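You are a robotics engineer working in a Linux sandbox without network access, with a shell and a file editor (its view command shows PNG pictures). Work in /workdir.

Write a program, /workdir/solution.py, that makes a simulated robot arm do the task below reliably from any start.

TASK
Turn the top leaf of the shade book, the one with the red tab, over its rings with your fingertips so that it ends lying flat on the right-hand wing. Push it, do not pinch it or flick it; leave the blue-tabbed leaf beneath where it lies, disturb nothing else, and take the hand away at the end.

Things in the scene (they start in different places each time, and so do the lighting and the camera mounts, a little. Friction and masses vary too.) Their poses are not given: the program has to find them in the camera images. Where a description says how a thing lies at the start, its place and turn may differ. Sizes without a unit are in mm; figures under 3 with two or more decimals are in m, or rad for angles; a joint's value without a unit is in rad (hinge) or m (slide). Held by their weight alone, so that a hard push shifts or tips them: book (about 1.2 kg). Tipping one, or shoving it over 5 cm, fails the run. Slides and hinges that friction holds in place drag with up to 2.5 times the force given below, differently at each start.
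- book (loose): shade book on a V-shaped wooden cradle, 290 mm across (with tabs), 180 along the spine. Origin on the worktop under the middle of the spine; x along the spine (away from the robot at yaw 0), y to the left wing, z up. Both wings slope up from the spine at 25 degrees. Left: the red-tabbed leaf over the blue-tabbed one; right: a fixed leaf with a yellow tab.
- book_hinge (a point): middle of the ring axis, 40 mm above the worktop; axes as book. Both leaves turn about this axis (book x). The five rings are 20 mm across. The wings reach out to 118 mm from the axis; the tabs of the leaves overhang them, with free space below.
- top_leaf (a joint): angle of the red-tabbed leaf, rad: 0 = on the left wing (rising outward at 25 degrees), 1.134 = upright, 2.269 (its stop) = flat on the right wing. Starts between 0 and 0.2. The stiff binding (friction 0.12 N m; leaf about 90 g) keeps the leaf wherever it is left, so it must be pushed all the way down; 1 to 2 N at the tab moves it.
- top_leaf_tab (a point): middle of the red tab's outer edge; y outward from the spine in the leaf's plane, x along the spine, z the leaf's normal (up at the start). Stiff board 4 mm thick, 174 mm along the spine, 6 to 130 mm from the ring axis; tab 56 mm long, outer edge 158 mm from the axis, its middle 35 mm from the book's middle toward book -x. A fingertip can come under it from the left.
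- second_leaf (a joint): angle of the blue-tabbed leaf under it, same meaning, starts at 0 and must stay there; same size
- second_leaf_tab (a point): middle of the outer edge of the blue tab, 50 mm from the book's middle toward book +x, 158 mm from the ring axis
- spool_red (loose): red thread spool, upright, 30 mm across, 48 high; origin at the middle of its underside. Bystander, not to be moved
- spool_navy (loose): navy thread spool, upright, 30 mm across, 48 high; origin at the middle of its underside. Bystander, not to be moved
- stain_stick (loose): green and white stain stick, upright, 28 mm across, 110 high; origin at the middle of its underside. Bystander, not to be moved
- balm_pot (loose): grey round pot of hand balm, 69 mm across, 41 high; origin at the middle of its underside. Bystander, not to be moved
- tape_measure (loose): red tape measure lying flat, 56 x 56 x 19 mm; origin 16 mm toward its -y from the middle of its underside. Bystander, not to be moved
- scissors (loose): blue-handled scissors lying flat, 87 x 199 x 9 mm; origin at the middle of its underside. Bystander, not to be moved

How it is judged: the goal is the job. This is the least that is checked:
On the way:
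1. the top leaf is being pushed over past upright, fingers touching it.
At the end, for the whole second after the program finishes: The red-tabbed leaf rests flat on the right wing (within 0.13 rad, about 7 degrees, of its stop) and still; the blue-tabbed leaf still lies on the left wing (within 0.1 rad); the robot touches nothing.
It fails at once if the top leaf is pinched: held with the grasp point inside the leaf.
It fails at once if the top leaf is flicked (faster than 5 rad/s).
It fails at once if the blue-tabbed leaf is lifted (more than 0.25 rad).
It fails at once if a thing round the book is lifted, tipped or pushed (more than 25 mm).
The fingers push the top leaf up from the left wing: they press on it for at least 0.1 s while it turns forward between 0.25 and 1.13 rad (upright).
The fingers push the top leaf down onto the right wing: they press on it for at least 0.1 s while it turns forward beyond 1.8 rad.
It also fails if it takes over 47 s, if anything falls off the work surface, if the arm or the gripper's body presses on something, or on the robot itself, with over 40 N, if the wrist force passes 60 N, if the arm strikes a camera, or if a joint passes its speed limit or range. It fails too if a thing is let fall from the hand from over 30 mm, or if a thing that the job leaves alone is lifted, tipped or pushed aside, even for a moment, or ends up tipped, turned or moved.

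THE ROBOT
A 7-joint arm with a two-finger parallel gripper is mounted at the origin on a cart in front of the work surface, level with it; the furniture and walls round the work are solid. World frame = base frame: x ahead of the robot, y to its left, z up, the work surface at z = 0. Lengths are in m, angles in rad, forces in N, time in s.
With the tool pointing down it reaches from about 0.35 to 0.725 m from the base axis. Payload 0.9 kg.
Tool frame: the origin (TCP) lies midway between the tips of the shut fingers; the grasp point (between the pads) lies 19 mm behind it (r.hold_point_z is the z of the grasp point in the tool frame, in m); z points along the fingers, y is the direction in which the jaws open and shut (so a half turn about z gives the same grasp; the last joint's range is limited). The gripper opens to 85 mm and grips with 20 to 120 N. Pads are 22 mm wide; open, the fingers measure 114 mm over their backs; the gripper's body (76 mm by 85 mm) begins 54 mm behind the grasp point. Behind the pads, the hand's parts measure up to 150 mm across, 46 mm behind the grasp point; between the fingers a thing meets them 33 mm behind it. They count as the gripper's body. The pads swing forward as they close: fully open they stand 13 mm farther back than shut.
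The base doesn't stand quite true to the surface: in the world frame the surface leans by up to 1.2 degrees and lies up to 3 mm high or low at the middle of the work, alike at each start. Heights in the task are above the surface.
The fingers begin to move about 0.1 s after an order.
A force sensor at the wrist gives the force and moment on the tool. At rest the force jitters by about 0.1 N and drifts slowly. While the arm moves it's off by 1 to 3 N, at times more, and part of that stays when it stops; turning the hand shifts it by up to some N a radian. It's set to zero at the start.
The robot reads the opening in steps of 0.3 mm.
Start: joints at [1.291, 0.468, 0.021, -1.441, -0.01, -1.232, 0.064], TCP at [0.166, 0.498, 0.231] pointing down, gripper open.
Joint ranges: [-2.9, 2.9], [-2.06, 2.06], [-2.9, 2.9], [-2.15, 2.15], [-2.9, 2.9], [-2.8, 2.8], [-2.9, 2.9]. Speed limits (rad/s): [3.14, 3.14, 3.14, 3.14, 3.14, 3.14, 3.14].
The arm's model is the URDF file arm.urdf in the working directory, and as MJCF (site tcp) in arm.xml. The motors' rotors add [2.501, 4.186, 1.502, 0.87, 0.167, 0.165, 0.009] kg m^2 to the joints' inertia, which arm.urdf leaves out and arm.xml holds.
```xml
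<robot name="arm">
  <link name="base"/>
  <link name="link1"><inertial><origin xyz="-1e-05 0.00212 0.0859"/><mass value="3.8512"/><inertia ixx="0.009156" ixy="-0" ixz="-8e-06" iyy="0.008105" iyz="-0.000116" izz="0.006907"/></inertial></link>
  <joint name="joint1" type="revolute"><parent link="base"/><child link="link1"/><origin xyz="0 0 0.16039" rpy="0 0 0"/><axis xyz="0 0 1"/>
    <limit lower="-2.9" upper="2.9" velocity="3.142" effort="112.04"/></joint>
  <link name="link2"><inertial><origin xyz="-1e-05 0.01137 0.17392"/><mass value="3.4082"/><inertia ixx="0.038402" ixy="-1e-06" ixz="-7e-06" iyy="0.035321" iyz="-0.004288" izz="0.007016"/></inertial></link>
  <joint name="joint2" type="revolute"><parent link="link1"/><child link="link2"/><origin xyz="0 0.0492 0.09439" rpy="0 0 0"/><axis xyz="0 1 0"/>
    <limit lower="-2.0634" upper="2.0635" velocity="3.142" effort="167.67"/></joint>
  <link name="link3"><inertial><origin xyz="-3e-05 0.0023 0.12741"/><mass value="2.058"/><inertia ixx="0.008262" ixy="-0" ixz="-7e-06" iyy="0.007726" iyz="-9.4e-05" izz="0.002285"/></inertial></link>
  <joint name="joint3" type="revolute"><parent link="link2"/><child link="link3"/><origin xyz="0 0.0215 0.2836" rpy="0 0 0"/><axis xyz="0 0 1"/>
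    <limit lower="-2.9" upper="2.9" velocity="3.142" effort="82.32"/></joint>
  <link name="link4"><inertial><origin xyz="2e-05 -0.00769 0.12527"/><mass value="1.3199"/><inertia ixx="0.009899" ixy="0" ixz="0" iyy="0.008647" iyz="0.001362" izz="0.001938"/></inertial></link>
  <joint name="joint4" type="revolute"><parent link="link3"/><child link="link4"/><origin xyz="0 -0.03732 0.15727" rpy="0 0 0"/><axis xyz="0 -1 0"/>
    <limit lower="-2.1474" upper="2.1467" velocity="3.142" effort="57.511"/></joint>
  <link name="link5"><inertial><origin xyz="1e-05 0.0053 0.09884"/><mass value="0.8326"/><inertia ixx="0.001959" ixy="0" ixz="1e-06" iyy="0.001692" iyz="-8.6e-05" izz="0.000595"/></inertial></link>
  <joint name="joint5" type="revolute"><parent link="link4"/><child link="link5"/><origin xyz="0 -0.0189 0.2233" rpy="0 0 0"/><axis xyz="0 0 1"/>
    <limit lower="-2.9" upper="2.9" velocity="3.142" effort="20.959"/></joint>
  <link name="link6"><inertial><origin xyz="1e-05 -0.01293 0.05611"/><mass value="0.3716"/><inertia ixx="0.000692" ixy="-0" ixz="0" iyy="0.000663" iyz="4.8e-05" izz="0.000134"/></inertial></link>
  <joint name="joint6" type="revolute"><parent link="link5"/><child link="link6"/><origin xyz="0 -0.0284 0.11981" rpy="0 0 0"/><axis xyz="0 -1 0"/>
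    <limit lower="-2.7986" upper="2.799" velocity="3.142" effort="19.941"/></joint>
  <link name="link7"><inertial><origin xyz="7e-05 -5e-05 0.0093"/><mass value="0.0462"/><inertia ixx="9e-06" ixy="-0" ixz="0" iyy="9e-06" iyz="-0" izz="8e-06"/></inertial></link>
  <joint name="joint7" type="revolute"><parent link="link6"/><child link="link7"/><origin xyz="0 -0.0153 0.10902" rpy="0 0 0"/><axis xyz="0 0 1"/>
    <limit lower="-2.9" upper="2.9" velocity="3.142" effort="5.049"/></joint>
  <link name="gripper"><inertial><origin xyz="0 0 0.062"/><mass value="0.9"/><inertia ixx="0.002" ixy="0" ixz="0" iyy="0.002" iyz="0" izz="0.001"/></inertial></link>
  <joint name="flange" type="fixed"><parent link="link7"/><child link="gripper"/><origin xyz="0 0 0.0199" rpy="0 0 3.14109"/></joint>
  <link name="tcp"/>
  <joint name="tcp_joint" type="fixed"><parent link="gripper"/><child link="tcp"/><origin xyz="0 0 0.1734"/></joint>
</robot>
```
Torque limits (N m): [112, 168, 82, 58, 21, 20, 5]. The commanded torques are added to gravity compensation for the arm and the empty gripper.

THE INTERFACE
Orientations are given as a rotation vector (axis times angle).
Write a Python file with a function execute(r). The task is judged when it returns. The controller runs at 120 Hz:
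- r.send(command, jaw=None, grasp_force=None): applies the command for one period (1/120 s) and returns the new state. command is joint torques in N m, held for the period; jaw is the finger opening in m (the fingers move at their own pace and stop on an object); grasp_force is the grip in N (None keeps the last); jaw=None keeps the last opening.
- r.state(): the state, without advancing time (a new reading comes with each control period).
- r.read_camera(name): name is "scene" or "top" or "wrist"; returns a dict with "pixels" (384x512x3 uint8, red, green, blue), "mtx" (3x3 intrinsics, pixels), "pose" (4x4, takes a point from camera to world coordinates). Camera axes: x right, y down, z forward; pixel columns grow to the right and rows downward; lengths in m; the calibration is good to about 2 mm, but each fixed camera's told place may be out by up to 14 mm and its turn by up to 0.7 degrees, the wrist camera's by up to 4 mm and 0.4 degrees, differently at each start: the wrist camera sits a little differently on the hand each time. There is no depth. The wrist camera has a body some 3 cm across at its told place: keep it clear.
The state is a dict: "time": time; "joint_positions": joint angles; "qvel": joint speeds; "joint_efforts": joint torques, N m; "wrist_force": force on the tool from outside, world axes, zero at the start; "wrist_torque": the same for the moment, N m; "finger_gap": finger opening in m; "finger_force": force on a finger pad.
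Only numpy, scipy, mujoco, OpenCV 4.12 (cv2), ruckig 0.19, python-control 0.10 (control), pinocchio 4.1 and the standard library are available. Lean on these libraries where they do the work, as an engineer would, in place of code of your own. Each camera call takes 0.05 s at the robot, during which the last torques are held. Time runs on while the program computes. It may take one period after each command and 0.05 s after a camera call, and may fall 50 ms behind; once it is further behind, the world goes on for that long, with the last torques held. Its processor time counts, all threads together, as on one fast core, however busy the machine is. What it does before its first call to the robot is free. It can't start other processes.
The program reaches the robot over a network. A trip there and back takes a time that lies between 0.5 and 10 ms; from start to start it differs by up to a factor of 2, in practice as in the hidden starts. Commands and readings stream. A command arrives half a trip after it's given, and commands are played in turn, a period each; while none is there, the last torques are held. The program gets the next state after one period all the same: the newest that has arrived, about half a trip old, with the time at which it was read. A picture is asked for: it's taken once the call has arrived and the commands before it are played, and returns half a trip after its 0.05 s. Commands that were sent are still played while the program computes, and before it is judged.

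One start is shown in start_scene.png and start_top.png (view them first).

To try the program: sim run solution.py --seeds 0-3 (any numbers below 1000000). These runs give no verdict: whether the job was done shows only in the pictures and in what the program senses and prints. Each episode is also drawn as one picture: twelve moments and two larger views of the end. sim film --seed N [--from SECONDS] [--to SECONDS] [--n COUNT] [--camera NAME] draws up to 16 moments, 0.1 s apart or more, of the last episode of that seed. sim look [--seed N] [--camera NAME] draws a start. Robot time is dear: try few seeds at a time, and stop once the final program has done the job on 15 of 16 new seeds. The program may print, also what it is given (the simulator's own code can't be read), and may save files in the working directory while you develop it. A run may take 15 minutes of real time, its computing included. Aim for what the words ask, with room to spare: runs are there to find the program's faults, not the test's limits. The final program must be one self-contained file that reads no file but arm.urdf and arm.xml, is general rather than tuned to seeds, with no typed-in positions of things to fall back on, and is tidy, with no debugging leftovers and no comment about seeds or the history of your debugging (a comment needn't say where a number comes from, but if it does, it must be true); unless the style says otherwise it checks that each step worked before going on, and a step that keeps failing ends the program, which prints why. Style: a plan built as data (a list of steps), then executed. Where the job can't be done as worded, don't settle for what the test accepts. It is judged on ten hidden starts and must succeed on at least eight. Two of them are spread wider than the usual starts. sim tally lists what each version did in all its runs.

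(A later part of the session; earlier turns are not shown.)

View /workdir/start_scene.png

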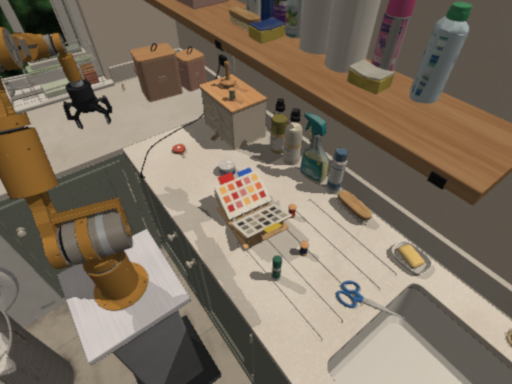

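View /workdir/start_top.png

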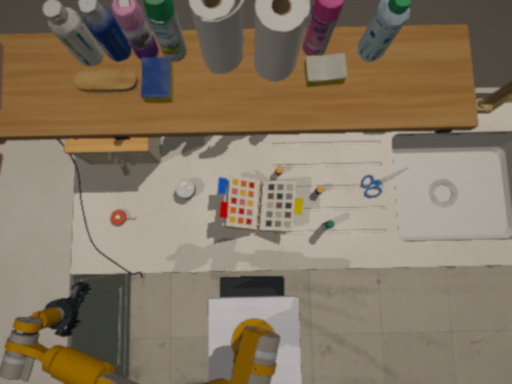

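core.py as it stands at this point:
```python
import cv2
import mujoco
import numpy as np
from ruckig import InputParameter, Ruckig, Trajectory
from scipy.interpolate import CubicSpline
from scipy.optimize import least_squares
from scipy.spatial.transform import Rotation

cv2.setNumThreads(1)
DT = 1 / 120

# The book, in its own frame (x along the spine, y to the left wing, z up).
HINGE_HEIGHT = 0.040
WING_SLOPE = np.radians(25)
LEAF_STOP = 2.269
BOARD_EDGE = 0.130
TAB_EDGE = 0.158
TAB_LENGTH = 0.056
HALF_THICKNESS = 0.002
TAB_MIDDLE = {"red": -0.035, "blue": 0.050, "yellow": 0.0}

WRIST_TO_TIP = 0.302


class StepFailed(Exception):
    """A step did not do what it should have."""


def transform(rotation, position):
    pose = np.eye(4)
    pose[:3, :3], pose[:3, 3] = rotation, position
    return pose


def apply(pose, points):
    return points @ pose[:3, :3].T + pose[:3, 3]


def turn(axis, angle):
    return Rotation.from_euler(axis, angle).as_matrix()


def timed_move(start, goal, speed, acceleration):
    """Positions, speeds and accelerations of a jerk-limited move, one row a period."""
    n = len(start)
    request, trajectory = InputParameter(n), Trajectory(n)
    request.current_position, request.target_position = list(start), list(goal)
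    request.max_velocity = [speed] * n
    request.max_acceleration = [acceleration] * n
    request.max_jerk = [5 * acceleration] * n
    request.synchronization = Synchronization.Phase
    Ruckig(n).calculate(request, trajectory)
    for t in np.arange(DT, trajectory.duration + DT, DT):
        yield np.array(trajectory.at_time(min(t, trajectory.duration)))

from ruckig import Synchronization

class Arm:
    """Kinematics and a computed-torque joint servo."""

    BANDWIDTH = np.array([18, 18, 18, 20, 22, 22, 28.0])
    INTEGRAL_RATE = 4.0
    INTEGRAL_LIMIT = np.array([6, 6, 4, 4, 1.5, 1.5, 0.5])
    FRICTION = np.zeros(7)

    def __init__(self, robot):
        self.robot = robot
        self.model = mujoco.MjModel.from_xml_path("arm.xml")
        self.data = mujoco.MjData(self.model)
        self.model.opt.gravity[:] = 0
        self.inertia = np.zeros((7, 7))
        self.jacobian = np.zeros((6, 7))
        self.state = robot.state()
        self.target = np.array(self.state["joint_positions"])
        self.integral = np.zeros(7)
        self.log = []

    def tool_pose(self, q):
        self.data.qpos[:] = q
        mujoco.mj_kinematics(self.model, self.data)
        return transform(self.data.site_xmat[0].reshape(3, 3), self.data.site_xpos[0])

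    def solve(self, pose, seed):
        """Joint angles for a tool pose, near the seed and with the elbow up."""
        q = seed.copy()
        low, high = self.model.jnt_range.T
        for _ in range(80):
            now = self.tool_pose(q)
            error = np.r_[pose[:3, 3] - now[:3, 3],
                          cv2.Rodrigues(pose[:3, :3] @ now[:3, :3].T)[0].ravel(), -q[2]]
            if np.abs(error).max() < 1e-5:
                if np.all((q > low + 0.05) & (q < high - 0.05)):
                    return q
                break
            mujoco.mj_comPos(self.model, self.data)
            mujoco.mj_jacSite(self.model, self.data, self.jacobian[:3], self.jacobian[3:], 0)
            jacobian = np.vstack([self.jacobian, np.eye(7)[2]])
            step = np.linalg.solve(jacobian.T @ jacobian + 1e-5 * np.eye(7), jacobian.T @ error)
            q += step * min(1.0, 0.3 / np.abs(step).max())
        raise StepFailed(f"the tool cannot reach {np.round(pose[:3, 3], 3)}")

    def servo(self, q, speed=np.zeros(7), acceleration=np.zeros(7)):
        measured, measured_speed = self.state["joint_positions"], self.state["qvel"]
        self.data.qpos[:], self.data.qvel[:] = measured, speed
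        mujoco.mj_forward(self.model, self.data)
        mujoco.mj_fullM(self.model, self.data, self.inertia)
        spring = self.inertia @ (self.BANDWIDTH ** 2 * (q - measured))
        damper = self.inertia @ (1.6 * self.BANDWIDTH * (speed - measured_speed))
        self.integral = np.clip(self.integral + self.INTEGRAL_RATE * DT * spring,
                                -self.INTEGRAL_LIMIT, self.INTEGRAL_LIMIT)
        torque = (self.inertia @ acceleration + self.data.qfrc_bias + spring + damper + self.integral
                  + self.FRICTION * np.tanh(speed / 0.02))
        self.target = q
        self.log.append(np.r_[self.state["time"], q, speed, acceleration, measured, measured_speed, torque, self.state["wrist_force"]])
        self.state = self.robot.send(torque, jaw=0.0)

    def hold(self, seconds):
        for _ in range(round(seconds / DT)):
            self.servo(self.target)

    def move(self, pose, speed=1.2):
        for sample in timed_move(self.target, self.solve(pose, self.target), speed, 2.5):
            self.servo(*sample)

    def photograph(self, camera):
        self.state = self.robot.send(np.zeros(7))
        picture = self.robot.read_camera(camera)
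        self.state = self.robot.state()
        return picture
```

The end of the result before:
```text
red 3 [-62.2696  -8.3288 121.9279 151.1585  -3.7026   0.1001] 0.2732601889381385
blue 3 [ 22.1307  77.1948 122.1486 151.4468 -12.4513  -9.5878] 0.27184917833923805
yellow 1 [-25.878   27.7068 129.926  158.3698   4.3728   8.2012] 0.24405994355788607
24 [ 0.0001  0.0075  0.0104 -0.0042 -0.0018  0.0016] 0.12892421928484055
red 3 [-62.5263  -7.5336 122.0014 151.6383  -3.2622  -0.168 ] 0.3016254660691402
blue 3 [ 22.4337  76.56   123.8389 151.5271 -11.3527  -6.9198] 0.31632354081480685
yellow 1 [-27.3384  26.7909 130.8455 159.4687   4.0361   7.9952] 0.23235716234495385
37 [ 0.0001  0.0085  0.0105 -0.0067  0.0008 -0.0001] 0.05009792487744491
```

```bash
cd /workdir; cat > solution.py <<'E'
"""Turn the red-tabbed leaf of the shade book over with the shut fingertips.

The fixed cameras find the book by its three tabs. The wrist camera then measures it
from three sides, which also calibrates the camera's own mount. The fingertips slip
under the red tab, carry it round the ring axis and press it onto the right wing.
The steps are listed in PLAN, at the end of the file.
"""
from dataclasses import dataclass, field
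from itertools import combinations
from typing import Callable, Optional

import cv2
import mujoco
import numpy as np
from ruckig import InputParameter, Ruckig, Synchronization, Trajectory
from scipy.interpolate import CubicSpline
from scipy.optimize import least_squares
from scipy.spatial.transform import Rotation

DT = 1 / 120
MAX_TRIES = 3
LAST_RETRY_TIME = 30.0

# The book. A leaf's frame has x along the spine, y outward from the ring axis and z normal.
HINGE_HEIGHT = 0.040
WING_SLOPE = np.radians(25)
LEAF_STOP = 2.269
TAB_AREA = 0.056 * 0.029
TAB_MIDDLES = {"red": (-0.035, 0.1435, 0.0), "blue": (0.050, 0.1435, -0.006), "yellow": (0.0, 0.1435, 0.006)}
TAB_BOX = np.array([(x, y, z) for x in (-0.028, 0.028) for y in (-0.0145, 0.0145) for z in (-0.002, 0.002)])
TAB_HUES = {"red": 1, "blue": 109, "yellow": 26}
START_ANGLES = {"red": 0.1, "blue": 0.0, "yellow": LEAF_STOP}
SWATCHES = np.array([(x, y, 0.002) for x in np.linspace(-0.064, 0.064, 5) for y in (0.040, 0.074, 0.108)])

# The stroke.
PUSHING_EDGE = np.array([0.011, 0.0, 0.0])  # edge of the shut fingertips, tool frame
PUSH_RADIUS = 0.143  # midway between the leaf beneath and the tab's outer edge
CLEAR_RADIUS = 0.210
ENTRY_GAP = 0.012
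TILT_BY_LEAF_ANGLE = CubicSpline([0.0, 1.134, LEAF_STOP], np.radians([55, 42, 10]))
LEANS = np.radians([0, 6, -6, 12, -12, 18, -18, 24, -24, 30])
LIFT_ANGLE = 0.45
PRESS_FROM, PRESS_TO = LEAF_STOP - 0.15, LEAF_STOP + 0.08
PRESS_FORCE = 4.0
BUMP_FORCE = 10.0
ANGLE_TOLERANCE = 0.06

# Keep-out boxes (low corner, high corner) round the wall shelf and the furniture at the back.
KEEP_OUT = np.array([[(0.60, -1.0, 0.46), (1.0, 1.0, 0.90)],
                     [(0.64, 0.31, 0.00), (1.0, 1.0, 0.30)],
                     [(0.76, -1.0, 0.00), (1.0, 1.0, 0.46)]])
# Spheres (centre in the tool frame, radius) round the hand, its camera and the wrist.
HAND_SPHERES = np.array([(0, 0, -0.09, 0.07), (0.075, 0, -0.142, 0.03), (0, 0, -0.20, 0.05), (0, 0, -0.302, 0.07)])
WANTED_CLEARANCE = 0.04


class StepFailed(Exception):
    """A step did not do what it should have."""


def require(condition, complaint):
    if not condition:
        raise StepFailed(complaint)


# ---------------------------------------------------------------- geometry

def transform(rotation, position):
    pose = np.eye(4)
    pose[:3, :3], pose[:3, 3] = rotation, position
    return pose


def apply(pose, points):
    return np.asarray(points) @ pose[:3, :3].T + pose[:3, 3]


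def turn(x=0.0, y=0.0, z=0.0):
    """The rotation matrix of a rotation vector."""
    return cv2.Rodrigues(np.array([x, y, z], float))[0]


def leaf_frame(angle):
    """A leaf's frame in the book's frame."""
    return transform(turn(x=WING_SLOPE + angle), (0, 0, HINGE_HEIGHT))


def hand_rotation(tilt, lean, twist):
    """Fingers down, twisted about themselves, wrist leant to book -x, then tilted to the left wing."""
    return turn(x=-tilt) @ turn(y=-lean) @ turn(z=twist) @ turn(x=np.pi)


def clearance(tool):
    """How far the hand and wrist stay from the keep-out boxes."""
    centres = apply(tool, HAND_SPHERES[:, :3])[:, None]
    gaps = np.linalg.norm(centres - np.clip(centres, KEEP_OUT[:, 0], KEEP_OUT[:, 1]), axis=2)
    return (gaps - HAND_SPHERES[:, 3:]).min()


# ---------------------------------------------------------------- arm

def timed_move(start, goal, speed, acceleration):
    """Yield position, speed and acceleration along a jerk-limited move, once a period."""
    n = len(start)
    request, trajectory = InputParameter(n), Trajectory(n)
    request.current_position, request.target_position = list(start), list(goal)
    request.max_velocity = [speed] * n
    request.max_acceleration = [acceleration] * n
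    request.max_jerk = [6 * acceleration] * n
    request.synchronization = Synchronization.Phase
    Ruckig(n).calculate(request, trajectory)
    for t in np.arange(DT, trajectory.duration + DT, DT):
        yield np.array(trajectory.at_time(min(t, trajectory.duration)))


class Arm:
    """Kinematics and a computed-torque joint servo. The fingers are kept shut."""

    POSTURE = np.array([0.0, 0.4, 0.0, -1.6, 0.0, -1.2, 0.8])
    RANGE_MARGIN = 0.1
    BANDWIDTH = np.array([20, 20, 20, 22, 24, 24, 30.0])
    INTEGRAL_RATE = 4.0
    INTEGRAL_LIMIT = np.array([6, 9, 4, 4, 1.5, 1.5, 0.4])
    DRY_FRICTION = np.array([3.8, 7.2, 2.0, 2.0, 0.8, 0.7, 0.18])
    VISCOUS_FRICTION = np.array([2.3, 2.7, 1.0, 1.0, 0.35, 0.4, 0.17])

    def __init__(self, robot):
        self.model = mujoco.MjModel.from_xml_path("arm.xml")
        self.model.opt.gravity[:] = 0  # the robot compensates gravity itself
        self.data = mujoco.MjData(self.model)
        self.robot = robot
        self.state = robot.state()
        self.target = np.array(self.state["joint_positions"])
        self.integral = np.zeros(7)
        self.force = np.zeros(3)

    def tool_pose(self, q):
        self.data.qpos[:] = q
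        mujoco.mj_kinematics(self.model, self.data)
        return transform(self.data.site_xmat[0].reshape(3, 3), self.data.site_xpos[0])

    def measured_pose(self):
        return self.tool_pose(self.state["joint_positions"])

    def solve(self, pose, near):
        """Joint angles for a tool pose, with the elbow up (third joint at zero)."""
        q = near.copy()
        jacobian = np.eye(7)[[2] * 7]
        low, high = self.model.jnt_range.T
        for _ in range(40):
            now = self.tool_pose(q)
            error = np.r_[pose[:3, 3] - now[:3, 3], cv2.Rodrigues(pose[:3, :3] @ now[:3, :3].T)[0].ravel(), -q[2]]
            if np.abs(error).max() < 2e-5:
                require(np.all((q > low + self.RANGE_MARGIN) & (q < high - self.RANGE_MARGIN)),
                        "a joint would leave its range")
                return q
            mujoco.mj_comPos(self.model, self.data)
            mujoco.mj_jacSite(self.model, self.data, jacobian[:3], jacobian[3:6], 0)
            step = np.linalg.solve(jacobian.T @ jacobian + 1e-5 * np.eye(7), jacobian.T @ error)
            q += step * min(1.0, 0.3 / np.abs(step).max())
        raise StepFailed("the pose is out of reach")

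    def solve_path(self, poses, near):
        path = [near]
        for pose in poses:
            path.append(self.solve(pose, path[-1]))
        return np.array(path[1:])

    def servo(self, q, speed=np.zeros(7), acceleration=np.zeros(7)):
        """Track a joint target for one period."""
        self.data.qpos[:], self.data.qvel[:] = self.state["joint_positions"], speed
        mujoco.mj_forward(self.model, self.data)
        inertia = np.zeros((7, 7))
        mujoco.mj_fullM(self.model, self.data, inertia)
        spring = inertia @ (self.BANDWIDTH ** 2 * (q - self.state["joint_positions"]))
        damper = inertia @ (1.5 * self.BANDWIDTH * (speed - self.state["qvel"]))
        friction = self.DRY_FRICTION * np.tanh(speed / 0.01) + self.VISCOUS_FRICTION * speed
        self.integral = np.clip(self.integral + self.INTEGRAL_RATE * DT * spring,
                                -self.INTEGRAL_LIMIT, self.INTEGRAL_LIMIT)
        torque = inertia @ acceleration + self.data.qfrc_bias + friction + spring + damper + self.integral
        self.target = q
        self.state = self.robot.send(torque, jaw=0.0)
        self.force += 0.25 * (self.state["wrist_force"] - self.force)

    def settle(self):
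        """Come to rest, then leave the arm to its joint friction, so that the program may compute."""
        for _ in range(24):
            self.servo(self.target)
        self.integral[:] = 0
        self.state = self.robot.send(np.zeros(7), jaw=0.0)

    def move(self, pose):
        """Move through free space to a tool pose."""
        for sample in timed_move(self.target, self.solve(pose, self.POSTURE), 1.4, 2.8):
            self.servo(*sample)
        self.settle()

    def follow(self, poses, speed, until=None):
        """Move through the tool poses, giving up at a bump. True if `until` ended the move."""
        poses = [self.tool_pose(self.target), *poses]
        steps = np.linalg.norm(np.diff([pose[:3, 3] for pose in poses], axis=0), axis=1)
        distance = np.r_[0, np.cumsum(steps + 1e-6)]
        path = CubicSpline(distance, self.solve_path(poses, self.target))
        start_force = self.force.copy()
        bumped = ended = False
        for (s,), (v,), (a,) in timed_move([0.0], [distance[-1]], speed, 0.25):
            self.servo(path(s), path(s, 1) * v, path(s, 2) * v ** 2 + path(s, 1) * a)
            bumped = np.linalg.norm(self.force - start_force) > BUMP_FORCE
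            ended = until is not None and until()
            if bumped or ended:
                self.target = np.array(self.state["joint_positions"])
                break
        self.settle()
        require(not bumped, "the hand bumped into something")
        return ended

    def photograph(self, camera):
        picture = self.robot.read_camera(camera)
        self.state = self.robot.state()
        return Picture(cv2.cvtColor(picture["pixels"], cv2.COLOR_RGB2HSV), picture["mtx"], picture["pose"])


# ---------------------------------------------------------------- vision

@dataclass
class Picture:
    hsv: np.ndarray
    intrinsics: np.ndarray
    pose: np.ndarray

    def outlines(self, colour, least_area):
        """Outlines of the patches that have a tab's colour."""
        hue, saturation, value = cv2.split(self.hsv)
        off_hue = np.abs((hue.astype(int) - TAB_HUES[colour] + 90) % 180 - 90)
        mask = (off_hue < 7) & (saturation > 140) & (value > 35)
        contours = cv2.findContours(mask.astype(np.uint8), cv2.RETR_EXTERNAL, cv2.CHAIN_APPROX_NONE)[0]
        return [c[:, 0].astype(np.float32) for c in contours if cv2.contourArea(c) > least_area]

    def swatch_centres(self):
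        _, _, stats, centres = cv2.connectedComponentsWithStats((self.hsv[..., 1] > 85).astype(np.uint8),
                                                                connectivity=4)
        area = stats[:, cv2.CC_STAT_AREA]
        return centres[(area > 60) & (area < 2000)]

    def on_level(self, pixels, height):
        """Where the pixels' rays meet a level plane."""
        rays = np.c_[pixels, np.ones(len(pixels))] @ np.linalg.inv(self.intrinsics).T @ self.pose[:3, :3].T
        return self.pose[:2, 3] + rays[:, :2] * (height - self.pose[2, 3]) / rays[:, 2:]


@dataclass
class Estimate:
    """The book's pose, its leaves' angles and the error of the wrist camera's told pose."""
    book: np.ndarray
    angles: dict
    mount_error: np.ndarray = field(default_factory=lambda: np.eye(4))

    def project(self, picture, angle, leaf_points):
        camera = picture.pose @ self.mount_error
        points = apply(self.book @ leaf_frame(angle), leaf_points)
        image = (points - camera[:3, 3]) @ camera[:3, :3] @ picture.intrinsics.T
        return image[:, :2] / np.maximum(image[:, 2:], 0.01)

    def silhouette(self, picture, colour, angle=None):
        angle = self.angles[colour] if angle is None else angle
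        corners = self.project(picture, angle, TAB_BOX + TAB_MIDDLES[colour])
        return corners[cv2.convexHull(corners.astype(np.float32), returnPoints=False).ravel()]

    def swatches(self, picture):
        return self.project(picture, self.angles["red"], SWATCHES)


def locate_book(pictures):
    """The rough pose of the book whose tabs best explain the colour patches in the fixed cameras."""
    tabs = {colour: apply(leaf_frame(START_ANGLES[colour]), middle) for colour, middle in TAB_MIDDLES.items()}
    groups = []
    for picture in pictures:
        for colour, tab in tabs.items():
            patches = [picture.on_level(outline, tab[2]) for outline in picture.outlines(colour, 8)]
            sizes = np.array([cv2.contourArea(patch.astype(np.float32)) / TAB_AREA for patch in patches])
            if patches:
                weights = np.minimum(np.minimum(sizes / 0.6, 1), (1.6 / sizes) ** 2)
                groups.append((tab[:2] @ (1, 1j), np.array([patch.mean(0) @ (1, 1j) for patch in patches]), weights))

    # Places on the worktop are complex numbers here, so that a turn is a product.
    best = []
    for (tab_a, places_a, _), (tab_b, places_b, _) in combinations(groups, 2):
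        if tab_a == tab_b:
            continue
        spans = places_b[None] - places_a[:, None]
        for i, j in np.argwhere(np.abs(np.abs(spans) - abs(tab_b - tab_a)) < 0.03):
            heading = np.exp(1j * np.angle(spans[i, j] / (tab_b - tab_a)))
            matches = []
            for tab, places, weights in groups:
                misses = np.abs(places - places_a[i] - heading * (tab - tab_a))
                support = weights * np.exp(-0.5 * (misses / 0.025) ** 2)
                matches.append((tab, places[support.argmax()], support.max()))
            best = max(best, matches, key=lambda found: sum(match[2] for match in found))
    require(sum(match[2] for match in best) > 2.0, "the book's tabs are not in the fixed cameras' pictures")

    model, seen, support = (np.array(column) for column in zip(*best))
    model_middle, seen_middle = np.average(model, weights=support), np.average(seen, weights=support)
    yaw = np.angle(np.sum(support * (seen - seen_middle) * np.conj(model - model_middle)))
    origin = seen_middle - np.exp(1j * yaw) * model_middle
    return Estimate(transform(turn(z=yaw), (origin.real, origin.imag, 0)), dict(START_ANGLES))


def match_tabs(estimate, picture):
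    """(picture, colour, outline points) for each tab that shows near its expected place."""
    matches = []
    for colour in TAB_MIDDLES:
        expected = estimate.silhouette(picture, colour)
        size = np.ptp(expected, axis=0).max()
        in_view = np.all((expected > 0) & (expected < picture.hsv.shape[1::-1]))
        near = [outline for outline in picture.outlines(colour, 150)
                if np.linalg.norm(outline.mean(0) - expected.mean(0)) < 0.8 * size]
        if in_view and near:
            matches.append((picture, colour, max(near, key=cv2.contourArea)[::4]))
    return matches


def match_swatches(estimate, picture):
    """(picture, swatch numbers, centres) for the top leaf's swatches that show where expected."""
    expected = estimate.swatches(picture)
    centres = np.vstack([picture.swatch_centres(), (-1e3, -1e3)])
    misses = np.linalg.norm(expected[:, None] - centres[None], axis=2)
    found = np.flatnonzero(misses.min(1) < 5)
    return picture, found, centres[misses.argmin(1)[found]]


def outside_by(polygon, points):
    """Signed distances of points from a convex polygon."""
    edges = np.roll(polygon, -1, axis=0) - polygon
    normals = edges[:, ::-1] * (1, -1) / np.linalg.norm(edges, axis=1, keepdims=True)
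    return (points @ normals.T - (polygon * normals).sum(1)).max(1)


def refine(estimate, tabs, swatches=()):
    """Fit the estimate to tab outlines and swatch centres. Also gives the median miss, in pixels."""
    # Book position and turn, top leaf angle, mount shift and turn: how far each may be from zero.
    spread = np.array([10, 10, 0.004, 0.012, 0.012, 10, 10] + [0.002] * 3 + [0.004] * 3)

    def unpack(p):
        return Estimate(transform(turn(*p[3:6]), p[:3]), {**START_ANGLES, "red": p[6]},
                        transform(turn(*p[10:]), p[7:10]))

    def misses(p):
        guess = unpack(p)
        # An outline runs through the middles of the outermost pixels, half a pixel inside the edge.
        edges = [outside_by(guess.silhouette(picture, colour), points) + 0.5 for picture, colour, points in tabs]
        spots = [(guess.swatches(picture)[found] - centres).ravel() for picture, found, centres in swatches]
        return np.concatenate(edges), np.concatenate([[], *spots])

    def residuals(p):
        edges, spots = misses(p)
        return np.r_[0.5 * np.arcsinh(edges), np.arcsinh(spots / 0.25), p / spread]

    def vector(pose):
        return np.r_[pose[:3, 3], Rotation.from_matrix(pose[:3, :3]).as_rotvec()]

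    start = np.r_[vector(estimate.book), estimate.angles["red"], vector(estimate.mount_error)]
    fit = least_squares(residuals, start, x_scale=np.minimum(spread, 0.02), ftol=1e-4, max_nfev=30)
    return unpack(fit.x), np.median(np.abs(np.concatenate(misses(fit.x))))


def read_leaf_angle(estimate, picture, colour):
    """The leaf angle at which its tab best covers a patch of that colour."""
    patches = [cv2.convexHull(outline) for outline in picture.outlines(colour, 150)]
    best = (0.0, 0.0)
    for angle in np.arange(-0.05, LEAF_STOP + 0.06, 0.01):
        expected = estimate.silhouette(picture, colour, angle).astype(np.float32)
        for patch in patches:
            shared = cv2.intersectConvexConvex(expected, patch)[0]
            best = max(best, (shared / (cv2.contourArea(expected) + cv2.contourArea(patch) - shared), angle))
    require(best[0] > 0.45, f"the {colour} tab is not to be seen")
    return best[1]


# ---------------------------------------------------------------- the job

@dataclass(frozen=True)
class View:
    """The wrist camera aims at a point of the book from a distance, with the hand tilted and twisted."""
    aim: tuple
    distance: float
    tilt: float
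    twist: float


WHOLE_BOOK = View((0.01, 0.0, 0.10), 0.31, 0.0, 0.0)
OVER_LEFT_WING = View((0.0, 0.11, 0.10), 0.29, 0.0, -np.pi / 2)
FROM_THE_LEFT = View((0.0, 0.12, 0.10), 0.26, 0.6, -np.pi / 2)
OVER_RIGHT_TAB = View((-0.035, -0.13, 0.10), 0.29, -0.15, -np.pi / 2)
AIM_RAY = np.array([0.0, -0.19, 1.0])  # camera frame: middle of the picture above the fingers


class Job:
    """The actions and checks that the plan is made of."""

    def __init__(self, robot):
        self.arm = Arm(robot)
        self.estimate = None
        self.mount = None
        self.lean = 0.0
        self.hand_at_book = False

    def best_lean(self, poses_for):
        """The least lean that makes the poses reachable and clear, or else the clearest one."""
        options = []
        for lean in LEANS:
            poses = poses_for(lean)
            options.append((min(WANTED_CLEARANCE, *map(clearance, poses)), lean, poses))
        for room, lean, poses in sorted(options, key=lambda option: -option[0]):
            if room > 0:
                try:
                    self.arm.solve_path(poses, Arm.POSTURE)
                    return lean
                except StepFailed:
                    continue
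        raise StepFailed("the arm cannot get there clear of the furniture")

    def look(self, view):
        def pose(lean):
            rotation = hand_rotation(view.tilt, lean, view.twist)
            aim = apply(self.mount, view.distance * AIM_RAY)
            return self.estimate.book @ transform(rotation, view.aim - rotation @ aim)

        self.arm.move(pose(self.best_lean(lambda lean: [pose(lean)])))
        return self.arm.photograph("wrist")

    def push_pose(self, angle, radius=PUSH_RADIUS, gap=0.0, lean=None):
        """The tool pose with the fingertips `gap` behind the red tab of a leaf at this angle."""
        rotation = hand_rotation(TILT_BY_LEAF_ANGLE(angle), self.lean if lean is None else lean, -np.pi / 2)
        contact = apply(leaf_frame(angle), (TAB_MIDDLES["red"][0], radius, TAB_BOX[:, 2].min() - gap))
        return self.estimate.book @ transform(rotation, contact - rotation @ PUSHING_EDGE)

    def fingertip_place(self):
        """Leaf angle and radius at which the fingertips are."""
        edge = apply(np.linalg.inv(self.estimate.book) @ self.arm.measured_pose(), PUSHING_EDGE)
        y, z = edge[1], edge[2] - HINGE_HEIGHT
        radius = np.hypot(y, z)
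        return np.arctan2(z, y) - WING_SLOPE - TAB_BOX[:, 2].min() / radius, radius

    def sweep(self, goal, speed, until=None):
        """Carry the fingertips round the ring axis to a leaf angle."""
        start = self.fingertip_place()[0]
        angles = np.linspace(start, goal, 2 + int(abs(goal - start) / 0.06))[1:]
        return self.arm.follow([self.push_pose(angle) for angle in angles], speed, until)

    def find_book(self):
        self.arm.settle()
        self.mount = np.linalg.inv(self.arm.measured_pose()) @ self.arm.photograph("wrist").pose
        self.estimate = locate_book([self.arm.photograph(camera) for camera in ("top", "scene")])

    def measure_book(self):
        pictures, tabs = [], []
        for view in (WHOLE_BOOK, OVER_LEFT_WING, FROM_THE_LEFT):
            pictures.append(self.look(view))
            tabs += match_tabs(self.estimate, pictures[-1])
            require(len(tabs) >= 2, "the wrist camera does not see the tabs")
            self.estimate, _ = refine(self.estimate, tabs)
        for _ in range(2):
            swatches = [match_swatches(self.estimate, picture) for picture in pictures]
            self.estimate, miss = refine(self.estimate, tabs, swatches)
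        count = sum(len(found) for _, found, _ in swatches)
        x, y, z = self.estimate.book[:3, 3]
        print(f"book at ({x:.4f}, {y:.4f}, {z:.4f}), top leaf at {self.estimate.angles['red']:.3f} rad; "
              f"{len(tabs)} outlines and {count} swatches fit to {miss:.2f} px")
        require(miss < 1.0 and len(tabs) >= 5, "the pictures do not agree on the book's pose")

    def plan_stroke(self):
        start = self.estimate.angles["red"]
        places = [(start, CLEAR_RADIUS), *((angle, PUSH_RADIUS) for angle in np.linspace(start, PRESS_TO, 9))]
        self.lean = self.best_lean(lambda lean: [self.push_pose(*place, lean=lean) for place in places])

    def reach_behind_tab(self):
        angle = min(self.estimate.angles["red"], PRESS_FROM)
        self.arm.move(self.push_pose(angle, CLEAR_RADIUS, ENTRY_GAP))
        self.hand_at_book = True
        radii = np.linspace(CLEAR_RADIUS, PUSH_RADIUS, 5)[1:]
        self.arm.follow([self.push_pose(angle, radius, ENTRY_GAP) for radius in radii], 0.06)

    def check_behind_tab(self):
        angle, radius = self.fingertip_place()
        require(abs(radius - PUSH_RADIUS) < 0.005 and angle < self.estimate.angles["red"],
                "the fingertips are not behind the tab")

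    def lift_leaf(self):
        self.sweep(max(LIFT_ANGLE, self.estimate.angles["red"]), 0.04)

    def turn_leaf(self):
        if self.fingertip_place()[0] < PRESS_FROM - 0.02:
            self.sweep(PRESS_FROM, 0.08)

    def check_leaf_follows(self):
        angle = read_leaf_angle(self.estimate, self.arm.photograph("wrist"), "red")
        fingertips = self.fingertip_place()[0]
        print(f"fingertips at {fingertips:.2f} rad, top leaf at {angle:.2f} rad")
        require(angle > fingertips - 2 * ANGLE_TOLERANCE, "the leaf has not come with the fingertips")

    def press_leaf_flat(self):
        """Push on slowly until the right wing pushes back."""
        normal = (self.estimate.book @ leaf_frame(LEAF_STOP))[:3, 2]
        start_force = self.arm.force.copy()

        def landed():
            near_stop = self.fingertip_place()[0] > LEAF_STOP - ANGLE_TOLERANCE
            return near_stop and (start_force - self.arm.force) @ normal > PRESS_FORCE

        require(self.sweep(PRESS_TO, 0.015, until=landed), "the leaf met no stop")
        print(f"leaf landed with the fingertips at {self.fingertip_place()[0]:.3f} rad")

    def withdraw(self):
        """Ease off the leaf, then draw the hand back along the fingers."""
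        angle, radius = self.fingertip_place()
        eased = self.push_pose(angle, radius, ENTRY_GAP)
        self.arm.follow([eased], 0.04)
        self.arm.follow([eased @ transform(np.eye(3), (0, 0, -back)) for back in (0.02, 0.04, 0.06)], 0.12)
        self.hand_at_book = False

    def check_result(self):
        top = read_leaf_angle(self.estimate, self.look(OVER_RIGHT_TAB), "red")
        second = read_leaf_angle(self.estimate, self.look(OVER_LEFT_WING), "blue")
        print(f"top leaf at {top:.2f} rad, second leaf at {second:.2f} rad")
        require(top > LEAF_STOP - ANGLE_TOLERANCE, "the top leaf is not flat on the right wing")
        require(second < ANGLE_TOLERANCE, "the second leaf has been lifted")

    def look_again(self):
        """Get clear of the book and see where the top leaf has been left."""
        if self.hand_at_book:
            self.withdraw()
        picture = self.look(WHOLE_BOOK)
        self.estimate.angles["red"] = read_leaf_angle(self.estimate, picture, "red")
        self.estimate, _ = refine(self.estimate, match_tabs(self.estimate, picture))


@dataclass(frozen=True)
class Step:
    """An action and its check. After a failure, `recover` runs and the plan resumes at `retry_from`."""
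    name: str
    action: Callable
    check: Optional[Callable] = None
    recover: Optional[Callable] = None
    retry_from: Optional[str] = None


PUSH_AGAIN = {"recover": Job.look_again, "retry_from": "plan the stroke"}
PLAN = [
    Step("find the book", Job.find_book),
    Step("measure the book", Job.measure_book),
    Step("plan the stroke", Job.plan_stroke),
    Step("reach behind the red tab", Job.reach_behind_tab, Job.check_behind_tab, **PUSH_AGAIN),
    Step("lift the leaf", Job.lift_leaf, Job.check_leaf_follows, **PUSH_AGAIN),
    Step("turn the leaf over", Job.turn_leaf, Job.check_leaf_follows, **PUSH_AGAIN),
    Step("press the leaf flat", Job.press_leaf_flat, **PUSH_AGAIN),
    Step("take the hand away", Job.withdraw, Job.check_result, **PUSH_AGAIN),
]


def run_plan(job, plan):
    names = [step.name for step in plan]
    failures = dict.fromkeys(names, 0)
    index = 0
    while index < len(plan):
        step = plan[index]
        try:
            step.action(job)
            if step.check:
                step.check(job)
            index += 1
        except StepFailed as failure:
            print(f"could not {step.name}: {failure}")
            failures[step.name] += 1
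            require(failures[step.name] < MAX_TRIES, f"'{step.name}' keeps failing")
            require(job.arm.state["time"] < LAST_RETRY_TIME, "no time is left for another try")
            if step.recover:
                step.recover(job)
            index = names.index(step.retry_from or step.name)


def execute(r):
    cv2.setNumThreads(1)
    job = Job(r)
    try:
        run_plan(job, PLAN)
        print(f"done after {job.arm.state['time']:.1f} s")
    except StepFailed as failure:
        print(f"giving up: {failure}")
        if job.hand_at_book:
            try:
                job.withdraw()
            except StepFailed as stuck:
                print(f"could not take the hand away: {stuck}")
E
cat > off.py <<'E'
import pickle,glob,time,itertools,sys
from solution import *
np.set_printoptions(precision=4,suppress=True,linewidth=160)
P=lambda p:Picture(cv2.cvtColor(p['pixels'],cv2.COLOR_RGB2HSV),p['mtx'],p['pose'])
for f in sorted(glob.glob('d/v_*')):
    pics,_=pickle.load(open(f,'rb'));t=time.time()
    e=locate_book([P(pics['top']),P(pics['scene'])]);print(e.book[:2].ravel(),time.time()-t)
    tabs=[]
    for k in 'ACB':
        tabs+=match_tabs(e,P(pics[k]));e,m=refine(e,tabs);print(len(tabs),e.book[:3,3],e.angles['red'],m,time.time()-t)
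    for i in range(2):
        sw=[match_swatches(e,P(pics[k])) for k in 'ACB'];e,m=refine(e,tabs,sw);print([len(s[1]) for s in sw],e.book[:3,3],Rotation.from_matrix(e.book[:3,:3]).as_euler('xyz'),e.angles['red'],e.mount_error[:3,3],m,time.time()-t)
    print([read_leaf_angle(e,P(pics[k]),c) for k in 'AB' for c in('red','blue')],time.time()-t)
class R:
    def state(s): return dict(joint_positions=np.array([1.291, 0.468, 0.021, -1.441, -0.01, -1.232, 0.064]))
mount=np.array([[0.001,-0.9568,-0.2907,0.0746],[1,0.0009,0.0005,-0.0003],[-0.0003,-0.2907,0.9568,-0.1422],[0,0,0,1]])
for x,y,yaw in itertools.product([.4,.45,.55,.6,.64],[-.2,0,.13,.2],[-.4,-.2,0,.2,.4]):
    j=Job(R());j.mount=mount;j.estimate=Estimate(transform(turn(z=yaw),(x,y,0)),dict(START_ANGLES));j.estimate.angles['red']=0.
    Q=[j.arm.target];j.arm.photograph=lambda c:None
    j.arm.move=lambda p:Q.append(j.arm.solve(p,Arm.POSTURE))
    try:
        st='views'
        for v in (WHOLE_BOOK,OVER_LEFT_WING,FROM_THE_LEFT): j.look(v)
        st='stroke';j.plan_stroke();j.arm.move(j.push_pose(0,CLEAR_RADIUS,ENTRY_GAP))
        for a in np.linspace(0,2.3,20): j.arm.move(j.push_pose(a))
        st='end';j.arm.move(j.push_pose(2.27,gap=.012)@transform(np.eye(3),(0,0,-.06)))
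        j.look(OVER_RIGHT_TAB);j.look(OVER_LEFT_WING)
        T=[[j.arm.tool_pose(a+(b-a)*s) for s in np.linspace(0,1,12)] for a,b in zip(Q,Q[1:])]
        rad=lambda t:np.linalg.norm(apply(np.linalg.inv(j.estimate.book),t[:3,3])[1:]-[0,.04])
        print(x,y,yaw,'lean',round(np.degrees(j.lean)),'clr %.3f'%min(clearance(t) for s in T for t in s),'rmin %.3f %.3f'%(min(rad(t) for s in T[:4] for t in s),min(rad(t) for s in T[-2:] for t in s)),'q7 %.2f q4 %.2f %.2f q5 %.2f'%(np.max(Q,0)[6],np.min(Q,0)[3],np.max(Q,0)[3],np.abs(Q).max(0)[4]))
    except StepFailed as e: print(x,y,yaw,'FAIL',st,len(Q),e)
E
python off.py
```

```text
[ 0.9873  0.1591  0.      0.4463 -0.1591  0.9873  0.     -0.0401] 0.06064772605895996
2 [ 0.438  -0.0428  0.003 ] 0.10148508621301781 0.4282165473710009 0.23347973823547363
4 [ 0.4407 -0.0435  0.0028] 0.10706364700905681 0.46290272867547344 0.4889564514160156
6 [ 0.4405 -0.0433  0.0029] 0.14011568846203096 0.45424509318428363 0.6944303512573242
[15, 15, 15] [ 0.4407 -0.0427  0.0032] [-0.0097 -0.0009 -0.143 ] 0.13886115809361232 [-0.0012 -0.0017  0.0007] 0.46798001412045664 0.8936343193054199
[15, 15, 15] [ 0.4407 -0.0427  0.0032] [-0.0096 -0.0009 -0.143 ] 0.13885898959439874 [-0.0012 -0.0017  0.0007] 0.4679958574966321 0.9712557792663574
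[np.float64(0.16000000000000003), np.float64(-0.03), np.float64(0.14), np.float64(6.938893903907228e-18)] 1.2707586288452148
[ 0.9817 -0.1906  0.      0.5461  0.1906  0.9817  0.      0.1178] 0.03897452354431152
3 [0.5489 0.1098 0.0009] 0.022337290437915 0.4314768385611387 0.18869996070861816
5 [0.5506 0.1067 0.0011] 0.03955679935851977 0.5583049459778806 0.4083569049835205
7 [0.5504 0.1066 0.0017] 0.035271229584921085 0.4968151172616899 0.5723931789398193
[15, 15, 15] [0.5503 0.1068 0.0016] [-0.0067  0.0021  0.1817] 0.031276114480340525 [ 0.0023 -0.0012  0.0002] 0.4757066301179549 0.8099844455718994
[15, 15, 15] [0.5503 0.1068 0.0016] [-0.0067  0.0021  0.1817] 0.031270062354322364 [ 0.0023 -0.0012  0.0002] 0.4757283411349533 0.923682451248169
[np.float64(0.010000000000000009), np.float64(-0.04), np.float64(0.030000000000000013), np.float64(6.938893903907228e-18)] 1.2791247367858887
0.4 -0.2 -0.4 lean 0 clr 0.042 rmin 0.213 0.166 q7 2.73 q4 -2.03 -1.44 q5 0.70
0.4 -0.2 -0.2 lean -6 clr 0.048 rmin 0.213 0.166 q7 2.71 q4 -2.00 -1.44 q5 0.74
0.4 -0.2 0 lean -12 clr 0.067 rmin 0.213 0.165 q7 2.69 q4 -2.04 -1.44 q5 0.80
0.4 -0.2 0.2 lean -24 clr 0.012 rmin 0.213 0.162 q7 2.62 q4 -2.05 -1.35 q5 0.79
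0.4 -0.2 0.4 FAIL stroke 4 the arm cannot get there clear of the furniture
0.4 0 -0.4 FAIL stroke 4 the arm cannot get there clear of the furniture
0.4 0 -0.2 lean -12 clr 0.049 rmin 0.213 0.165 q7 2.69 q4 -2.00 -1.14 q5 0.41
0.4 0 0 lean -12 clr 0.090 rmin 0.213 0.165 q7 2.68 q4 -1.97 -1.39 q5 0.50
0.4 0 0.2 lean -12 clr 0.080 rmin 0.213 0.165 q7 2.69 q4 -2.01 -1.44 q5 0.61
0.4 0 0.4 lean -18 clr 0.039 rmin 0.213 0.164 q7 2.67 q4 -2.02 -1.44 q5 0.66
0.4 0.13 -0.4 FAIL stroke 4 the arm cannot get there clear of the furniture
0.4 0.13 -0.2 lean -12 clr 0.049 rmin 0.213 0.165 q7 2.72 q4 -2.00 -0.52 q5 0.29
0.4 0.13 0 lean -12 clr 0.090 rmin 0.213 0.165 q7 2.68 q4 -1.96 -0.88 q5 0.37
0.4 0.13 0.2 lean -6 clr 0.116 rmin 0.213 0.166 q7 2.70 q4 -2.01 -1.27 q5 0.52
0.4 0.13 0.4 lean -6 clr 0.098 rmin 0.213 0.166 q7 2.71 q4 -2.02 -1.44 q5 0.62
0.4 0.2 -0.4 FAIL stroke 4 the arm cannot get there clear of the furniture
0.4 0.2 -0.2 FAIL stroke 4 the arm cannot get there clear of the furniture
0.4 0.2 0 lean -6 clr 0.111 rmin 0.213 0.166 q7 2.68 q4 -2.00 -0.55 q5 0.38
0.4 0.2 0.2 lean -6 clr 0.116 rmin 0.213 0.166 q7 2.66 q4 -1.96 -0.94 q5 0.46
0.4 0.2 0.4 lean 0 clr 0.101 rmin 0.213 0.166 q7 2.71 q4 -2.03 -1.30 q5 0.63
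0.45 -0.2 -0.4 lean 6 clr 0.034 rmin 0.213 0.166 q7 2.72 q4 -2.00 -1.44 q5 0.78
0.45 -0.2 -0.2 lean 0 clr 0.027 rmin 0.213 0.166 q7 2.70 q4 -1.95 -1.41 q5 0.82
0.45 -0.2 0 lean -6 clr 0.044 rmin 0.213 0.166 q7 2.69 q4 -1.99 -1.30 q5 0.87
0.45 -0.2 0.2 lean -18 clr -0.005 rmin 0.213 0.164 q7 2.61 q4 -2.03 -1.20 q5 0.86
0.45 -0.2 0.4 FAIL stroke 4 the arm cannot get there clear of the furniture
0.45 0 -0.4 FAIL stroke 4 the arm cannot get there clear of the furniture
0.45 0 -0.2 lean 0 clr 0.028 rmin 0.213 0.166 q7 2.70 q4 -2.04 -1.14 q5 0.56
0.45 0 0 lean 0 clr 0.061 rmin 0.213 0.166 q7 2.72 q4 -2.02 -1.37 q5 0.67
0.45 0 0.2 lean -6 clr 0.067 rmin 0.213 0.166 q7 2.69 q4 -1.96 -1.44 q5 0.70
0.45 0 0.4 lean -12 clr 0.023 rmin 0.213 0.165 q7 2.67 q4 -1.98 -1.44 q5 0.75
0.45 0.13 -0.4 FAIL stroke 4 the arm cannot get there clear of the furniture
0.45 0.13 -0.2 lean 0 clr 0.027 rmin 0.213 0.166 q7 2.67 q4 -2.03 -0.48 q5 0.48
0.45 0.13 0 lean 0 clr 0.061 rmin 0.213 0.166 q7 2.66 q4 -2.00 -0.91 q5 0.53
0.45 0.13 0.2 lean 0 clr 0.069 rmin 0.213 0.166 q7 2.68 q4 -1.96 -1.21 q5 0.63
0.45 0.13 0.4 lean 0 clr 0.052 rmin 0.213 0.166 q7 2.71 q4 -1.98 -1.44 q5 0.74
0.45 0.2 -0.4 FAIL stroke 4 the arm cannot get there clear of the furniture
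0.45 0.2 -0.2 FAIL stroke 4 the arm cannot get there clear of the furniture
0.45 0.2 0 lean 0 clr 0.058 rmin 0.213 0.166 q7 2.62 q4 -1.95 -0.43 q5 0.53
0.45 0.2 0.2 lean 0 clr 0.068 rmin 0.213 0.166 q7 2.62 q4 -1.91 -0.90 q5 0.57
0.45 0.2 0.4 lean 0 clr 0.052 rmin 0.213 0.166 q7 2.64 q4 -1.89 -1.21 q5 0.67
0.55 -0.2 -0.4 lean 18 clr -0.002 rmin 0.213 0.164 q7 2.71 q4 -1.93 -1.23 q5 0.95
0.55 -0.2 -0.2 lean 12 clr 0.017 rmin 0.213 0.165 q7 2.71 q4 -1.85 -1.10 q5 1.00
0.55 -0.2 0 lean 6 clr 0.031 rmin 0.213 0.166 q7 2.71 q4 -1.88 -1.14 q5 1.07
0.55 -0.2 0.2 lean 0 clr 0.003 rmin 0.213 0.166 q7 2.72 q4 -2.00 -1.13 q5 1.17
0.55 -0.2 0.4 FAIL stroke 4 the arm cannot get there clear of the furniture
0.55 0 -0.4 FAIL stroke 4 the arm cannot get there clear of the furniture
0.55 0 -0.2 lean 12 clr 0.019 rmin 0.213 0.165 q7 2.72 q4 -1.95 -0.98 q5 0.75
0.55 0 0 lean 6 clr 0.043 rmin 0.213 0.166 q7 2.62 q4 -1.81 -1.24 q5 0.78
0.55 0 0.2 lean 6 clr 0.038 rmin 0.213 0.166 q7 2.69 q4 -1.87 -1.34 q5 0.92
0.55 0 0.4 lean 0 clr -0.010 rmin 0.213 0.166 q7 2.69 q4 -1.92 -1.44 q5 0.98
0.55 0.13 -0.4 FAIL stroke 4 the arm cannot get there clear of the furniture
0.55 0.13 -0.2 FAIL stroke 4 the arm cannot get there clear of the furniture
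0.55 0.13 0 lean 6 clr 0.043 rmin 0.213 0.166 q7 2.53 q4 -1.79 -0.65 q5 0.68
0.55 0.13 0.2 lean 6 clr 0.038 rmin 0.213 0.166 q7 2.58 q4 -1.76 -0.88 q5 0.77
0.55 0.13 0.4 lean 12 clr 0.047 rmin 0.213 0.165 q7 2.76 q4 -1.92 -1.24 q5 1.01
0.55 0.2 -0.4 FAIL views 3 the arm cannot get there clear of the furniture
0.55 0.2 -0.2 FAIL stroke 4 the arm cannot get there clear of the furniture
0.55 0.2 0 FAIL stroke 4 the pose is out of reach
0.55 0.2 0.2 lean 6 clr 0.033 rmin 0.213 0.166 q7 2.51 q4 -1.70 -0.41 q5 0.72
0.55 0.2 0.4 lean 12 clr 0.046 rmin 0.213 0.165 q7 2.66 q4 -1.82 -0.95 q5 0.92
0.6 -0.2 -0.4 FAIL stroke 4 the arm cannot get there clear of the furniture
0.6 -0.2 -0.2 lean 18 clr 0.026 rmin 0.209 0.164 q7 2.71 q4 -1.81 -1.12 q5 1.10
0.6 -0.2 0 lean 12 clr 0.030 rmin 0.210 0.165 q7 2.73 q4 -1.83 -1.14 q5 1.19
0.6 -0.2 0.2 lean 6 clr -0.011 rmin 0.210 0.166 q7 2.75 q4 -1.95 -1.11 q5 1.30
0.6 -0.2 0.4 FAIL stroke 4 the arm cannot get there clear of the furniture
0.6 0 -0.4 FAIL views 3 the arm cannot get there clear of the furniture
0.6 0 -0.2 FAIL stroke 4 the arm cannot get there clear of the furniture
0.6 0 0 lean 18 clr 0.039 rmin 0.210 0.164 q7 2.71 q4 -1.88 -1.33 q5 0.99
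0.6 0 0.2 lean 12 clr 0.024 rmin 0.211 0.165 q7 2.71 q4 -1.83 -1.35 q5 1.04
0.6 0 0.4 lean 6 clr -0.025 rmin 0.210 0.166 q7 2.72 q4 -1.89 -1.44 q5 1.13
0.6 0.13 -0.4 FAIL views 3 the arm cannot get there clear of the furniture
0.6 0.13 -0.2 FAIL stroke 4 the arm cannot get there clear of the furniture
0.6 0.13 0 lean 24 clr 0.039 rmin 0.211 0.162 q7 2.67 q4 -2.00 -0.98 q5 0.96
0.6 0.13 0.2 lean 18 clr 0.033 rmin 0.211 0.164 q7 2.67 q4 -1.84 -0.91 q5 0.98
0.6 0.13 0.4 lean 18 clr 0.036 rmin 0.211 0.164 q7 2.80 q4 -1.90 -1.08 q5 1.17
0.6 0.2 -0.4 FAIL views 2 the arm cannot get there clear of the furniture
0.6 0.2 -0.2 FAIL stroke 4 the arm cannot get there clear of the furniture
0.6 0.2 0 lean 24 clr 0.037 rmin 0.211 0.162 q7 2.64 q4 -1.96 -0.52 q5 0.89
0.6 0.2 0.2 lean 18 clr 0.029 rmin 0.211 0.164 q7 2.58 q4 -1.78 -0.47 q5 0.91
0.6 0.2 0.4 lean 18 clr 0.036 rmin 0.211 0.164 q7 2.69 q4 -1.79 -0.75 q5 1.06
0.64 -0.2 -0.4 FAIL stroke 4 the arm cannot get there clear of the furniture
0.64 -0.2 -0.2 lean 24 clr 0.021 rmin 0.199 0.162 q7 2.75 q4 -1.79 -1.17 q5 1.22
0.64 -0.2 0 lean 18 clr 0.032 rmin 0.200 0.164 q7 2.77 q4 -1.83 -1.18 q5 1.32
0.64 -0.2 0.2 FAIL stroke 4 the arm cannot get there clear of the furniture
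0.64 -0.2 0.4 FAIL stroke 4 the arm cannot get there clear of the furniture
0.64 0 -0.4 FAIL views 3 the arm cannot get there clear of the furniture
0.64 0 -0.2 FAIL views 3 the arm cannot get there clear of the furniture
0.64 0 0 lean 24 clr 0.012 rmin 0.200 0.162 q7 2.76 q4 -1.88 -1.33 q5 1.12
0.64 0 0.2 lean 18 clr 0.021 rmin 0.200 0.164 q7 2.75 q4 -1.82 -1.44 q5 1.19
0.64 0 0.4 FAIL stroke 4 the arm cannot get there clear of the furniture
0.64 0.13 -0.4 FAIL views 2 the arm cannot get there clear of the furniture
0.64 0.13 -0.2 FAIL views 3 the arm cannot get there clear of the furniture
0.64 0.13 0 lean 24 clr -0.001 rmin 0.200 0.162 q7 2.66 q4 -1.86 -0.81 q5 0.96
0.64 0.13 0.2 lean 24 clr 0.036 rmin 0.200 0.162 q7 2.71 q4 -1.83 -1.21 q5 1.12
0.64 0.13 0.4 lean 18 clr 0.002 rmin 0.200 0.164 q7 2.73 q4 -1.78 -1.16 q5 1.19
0.64 0.2 -0.4 FAIL views 2 the arm cannot get there clear of the furniture
0.64 0.2 -0.2 FAIL views 2 the arm cannot get there clear of the furniture
0.64 0.2 0 FAIL stroke 4 the arm cannot get there clear of the furniture
0.64 0.2 0.2 lean 30 clr 0.032 rmin 0.200 0.160 q7 2.72 q4 -1.92 -0.91 q5 1.20
0.64 0.2 0.4 lean 24 clr 0.035 rmin 0.200 0.162 q7 2.75 q4 -1.79 -0.87 q5 1.21
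```

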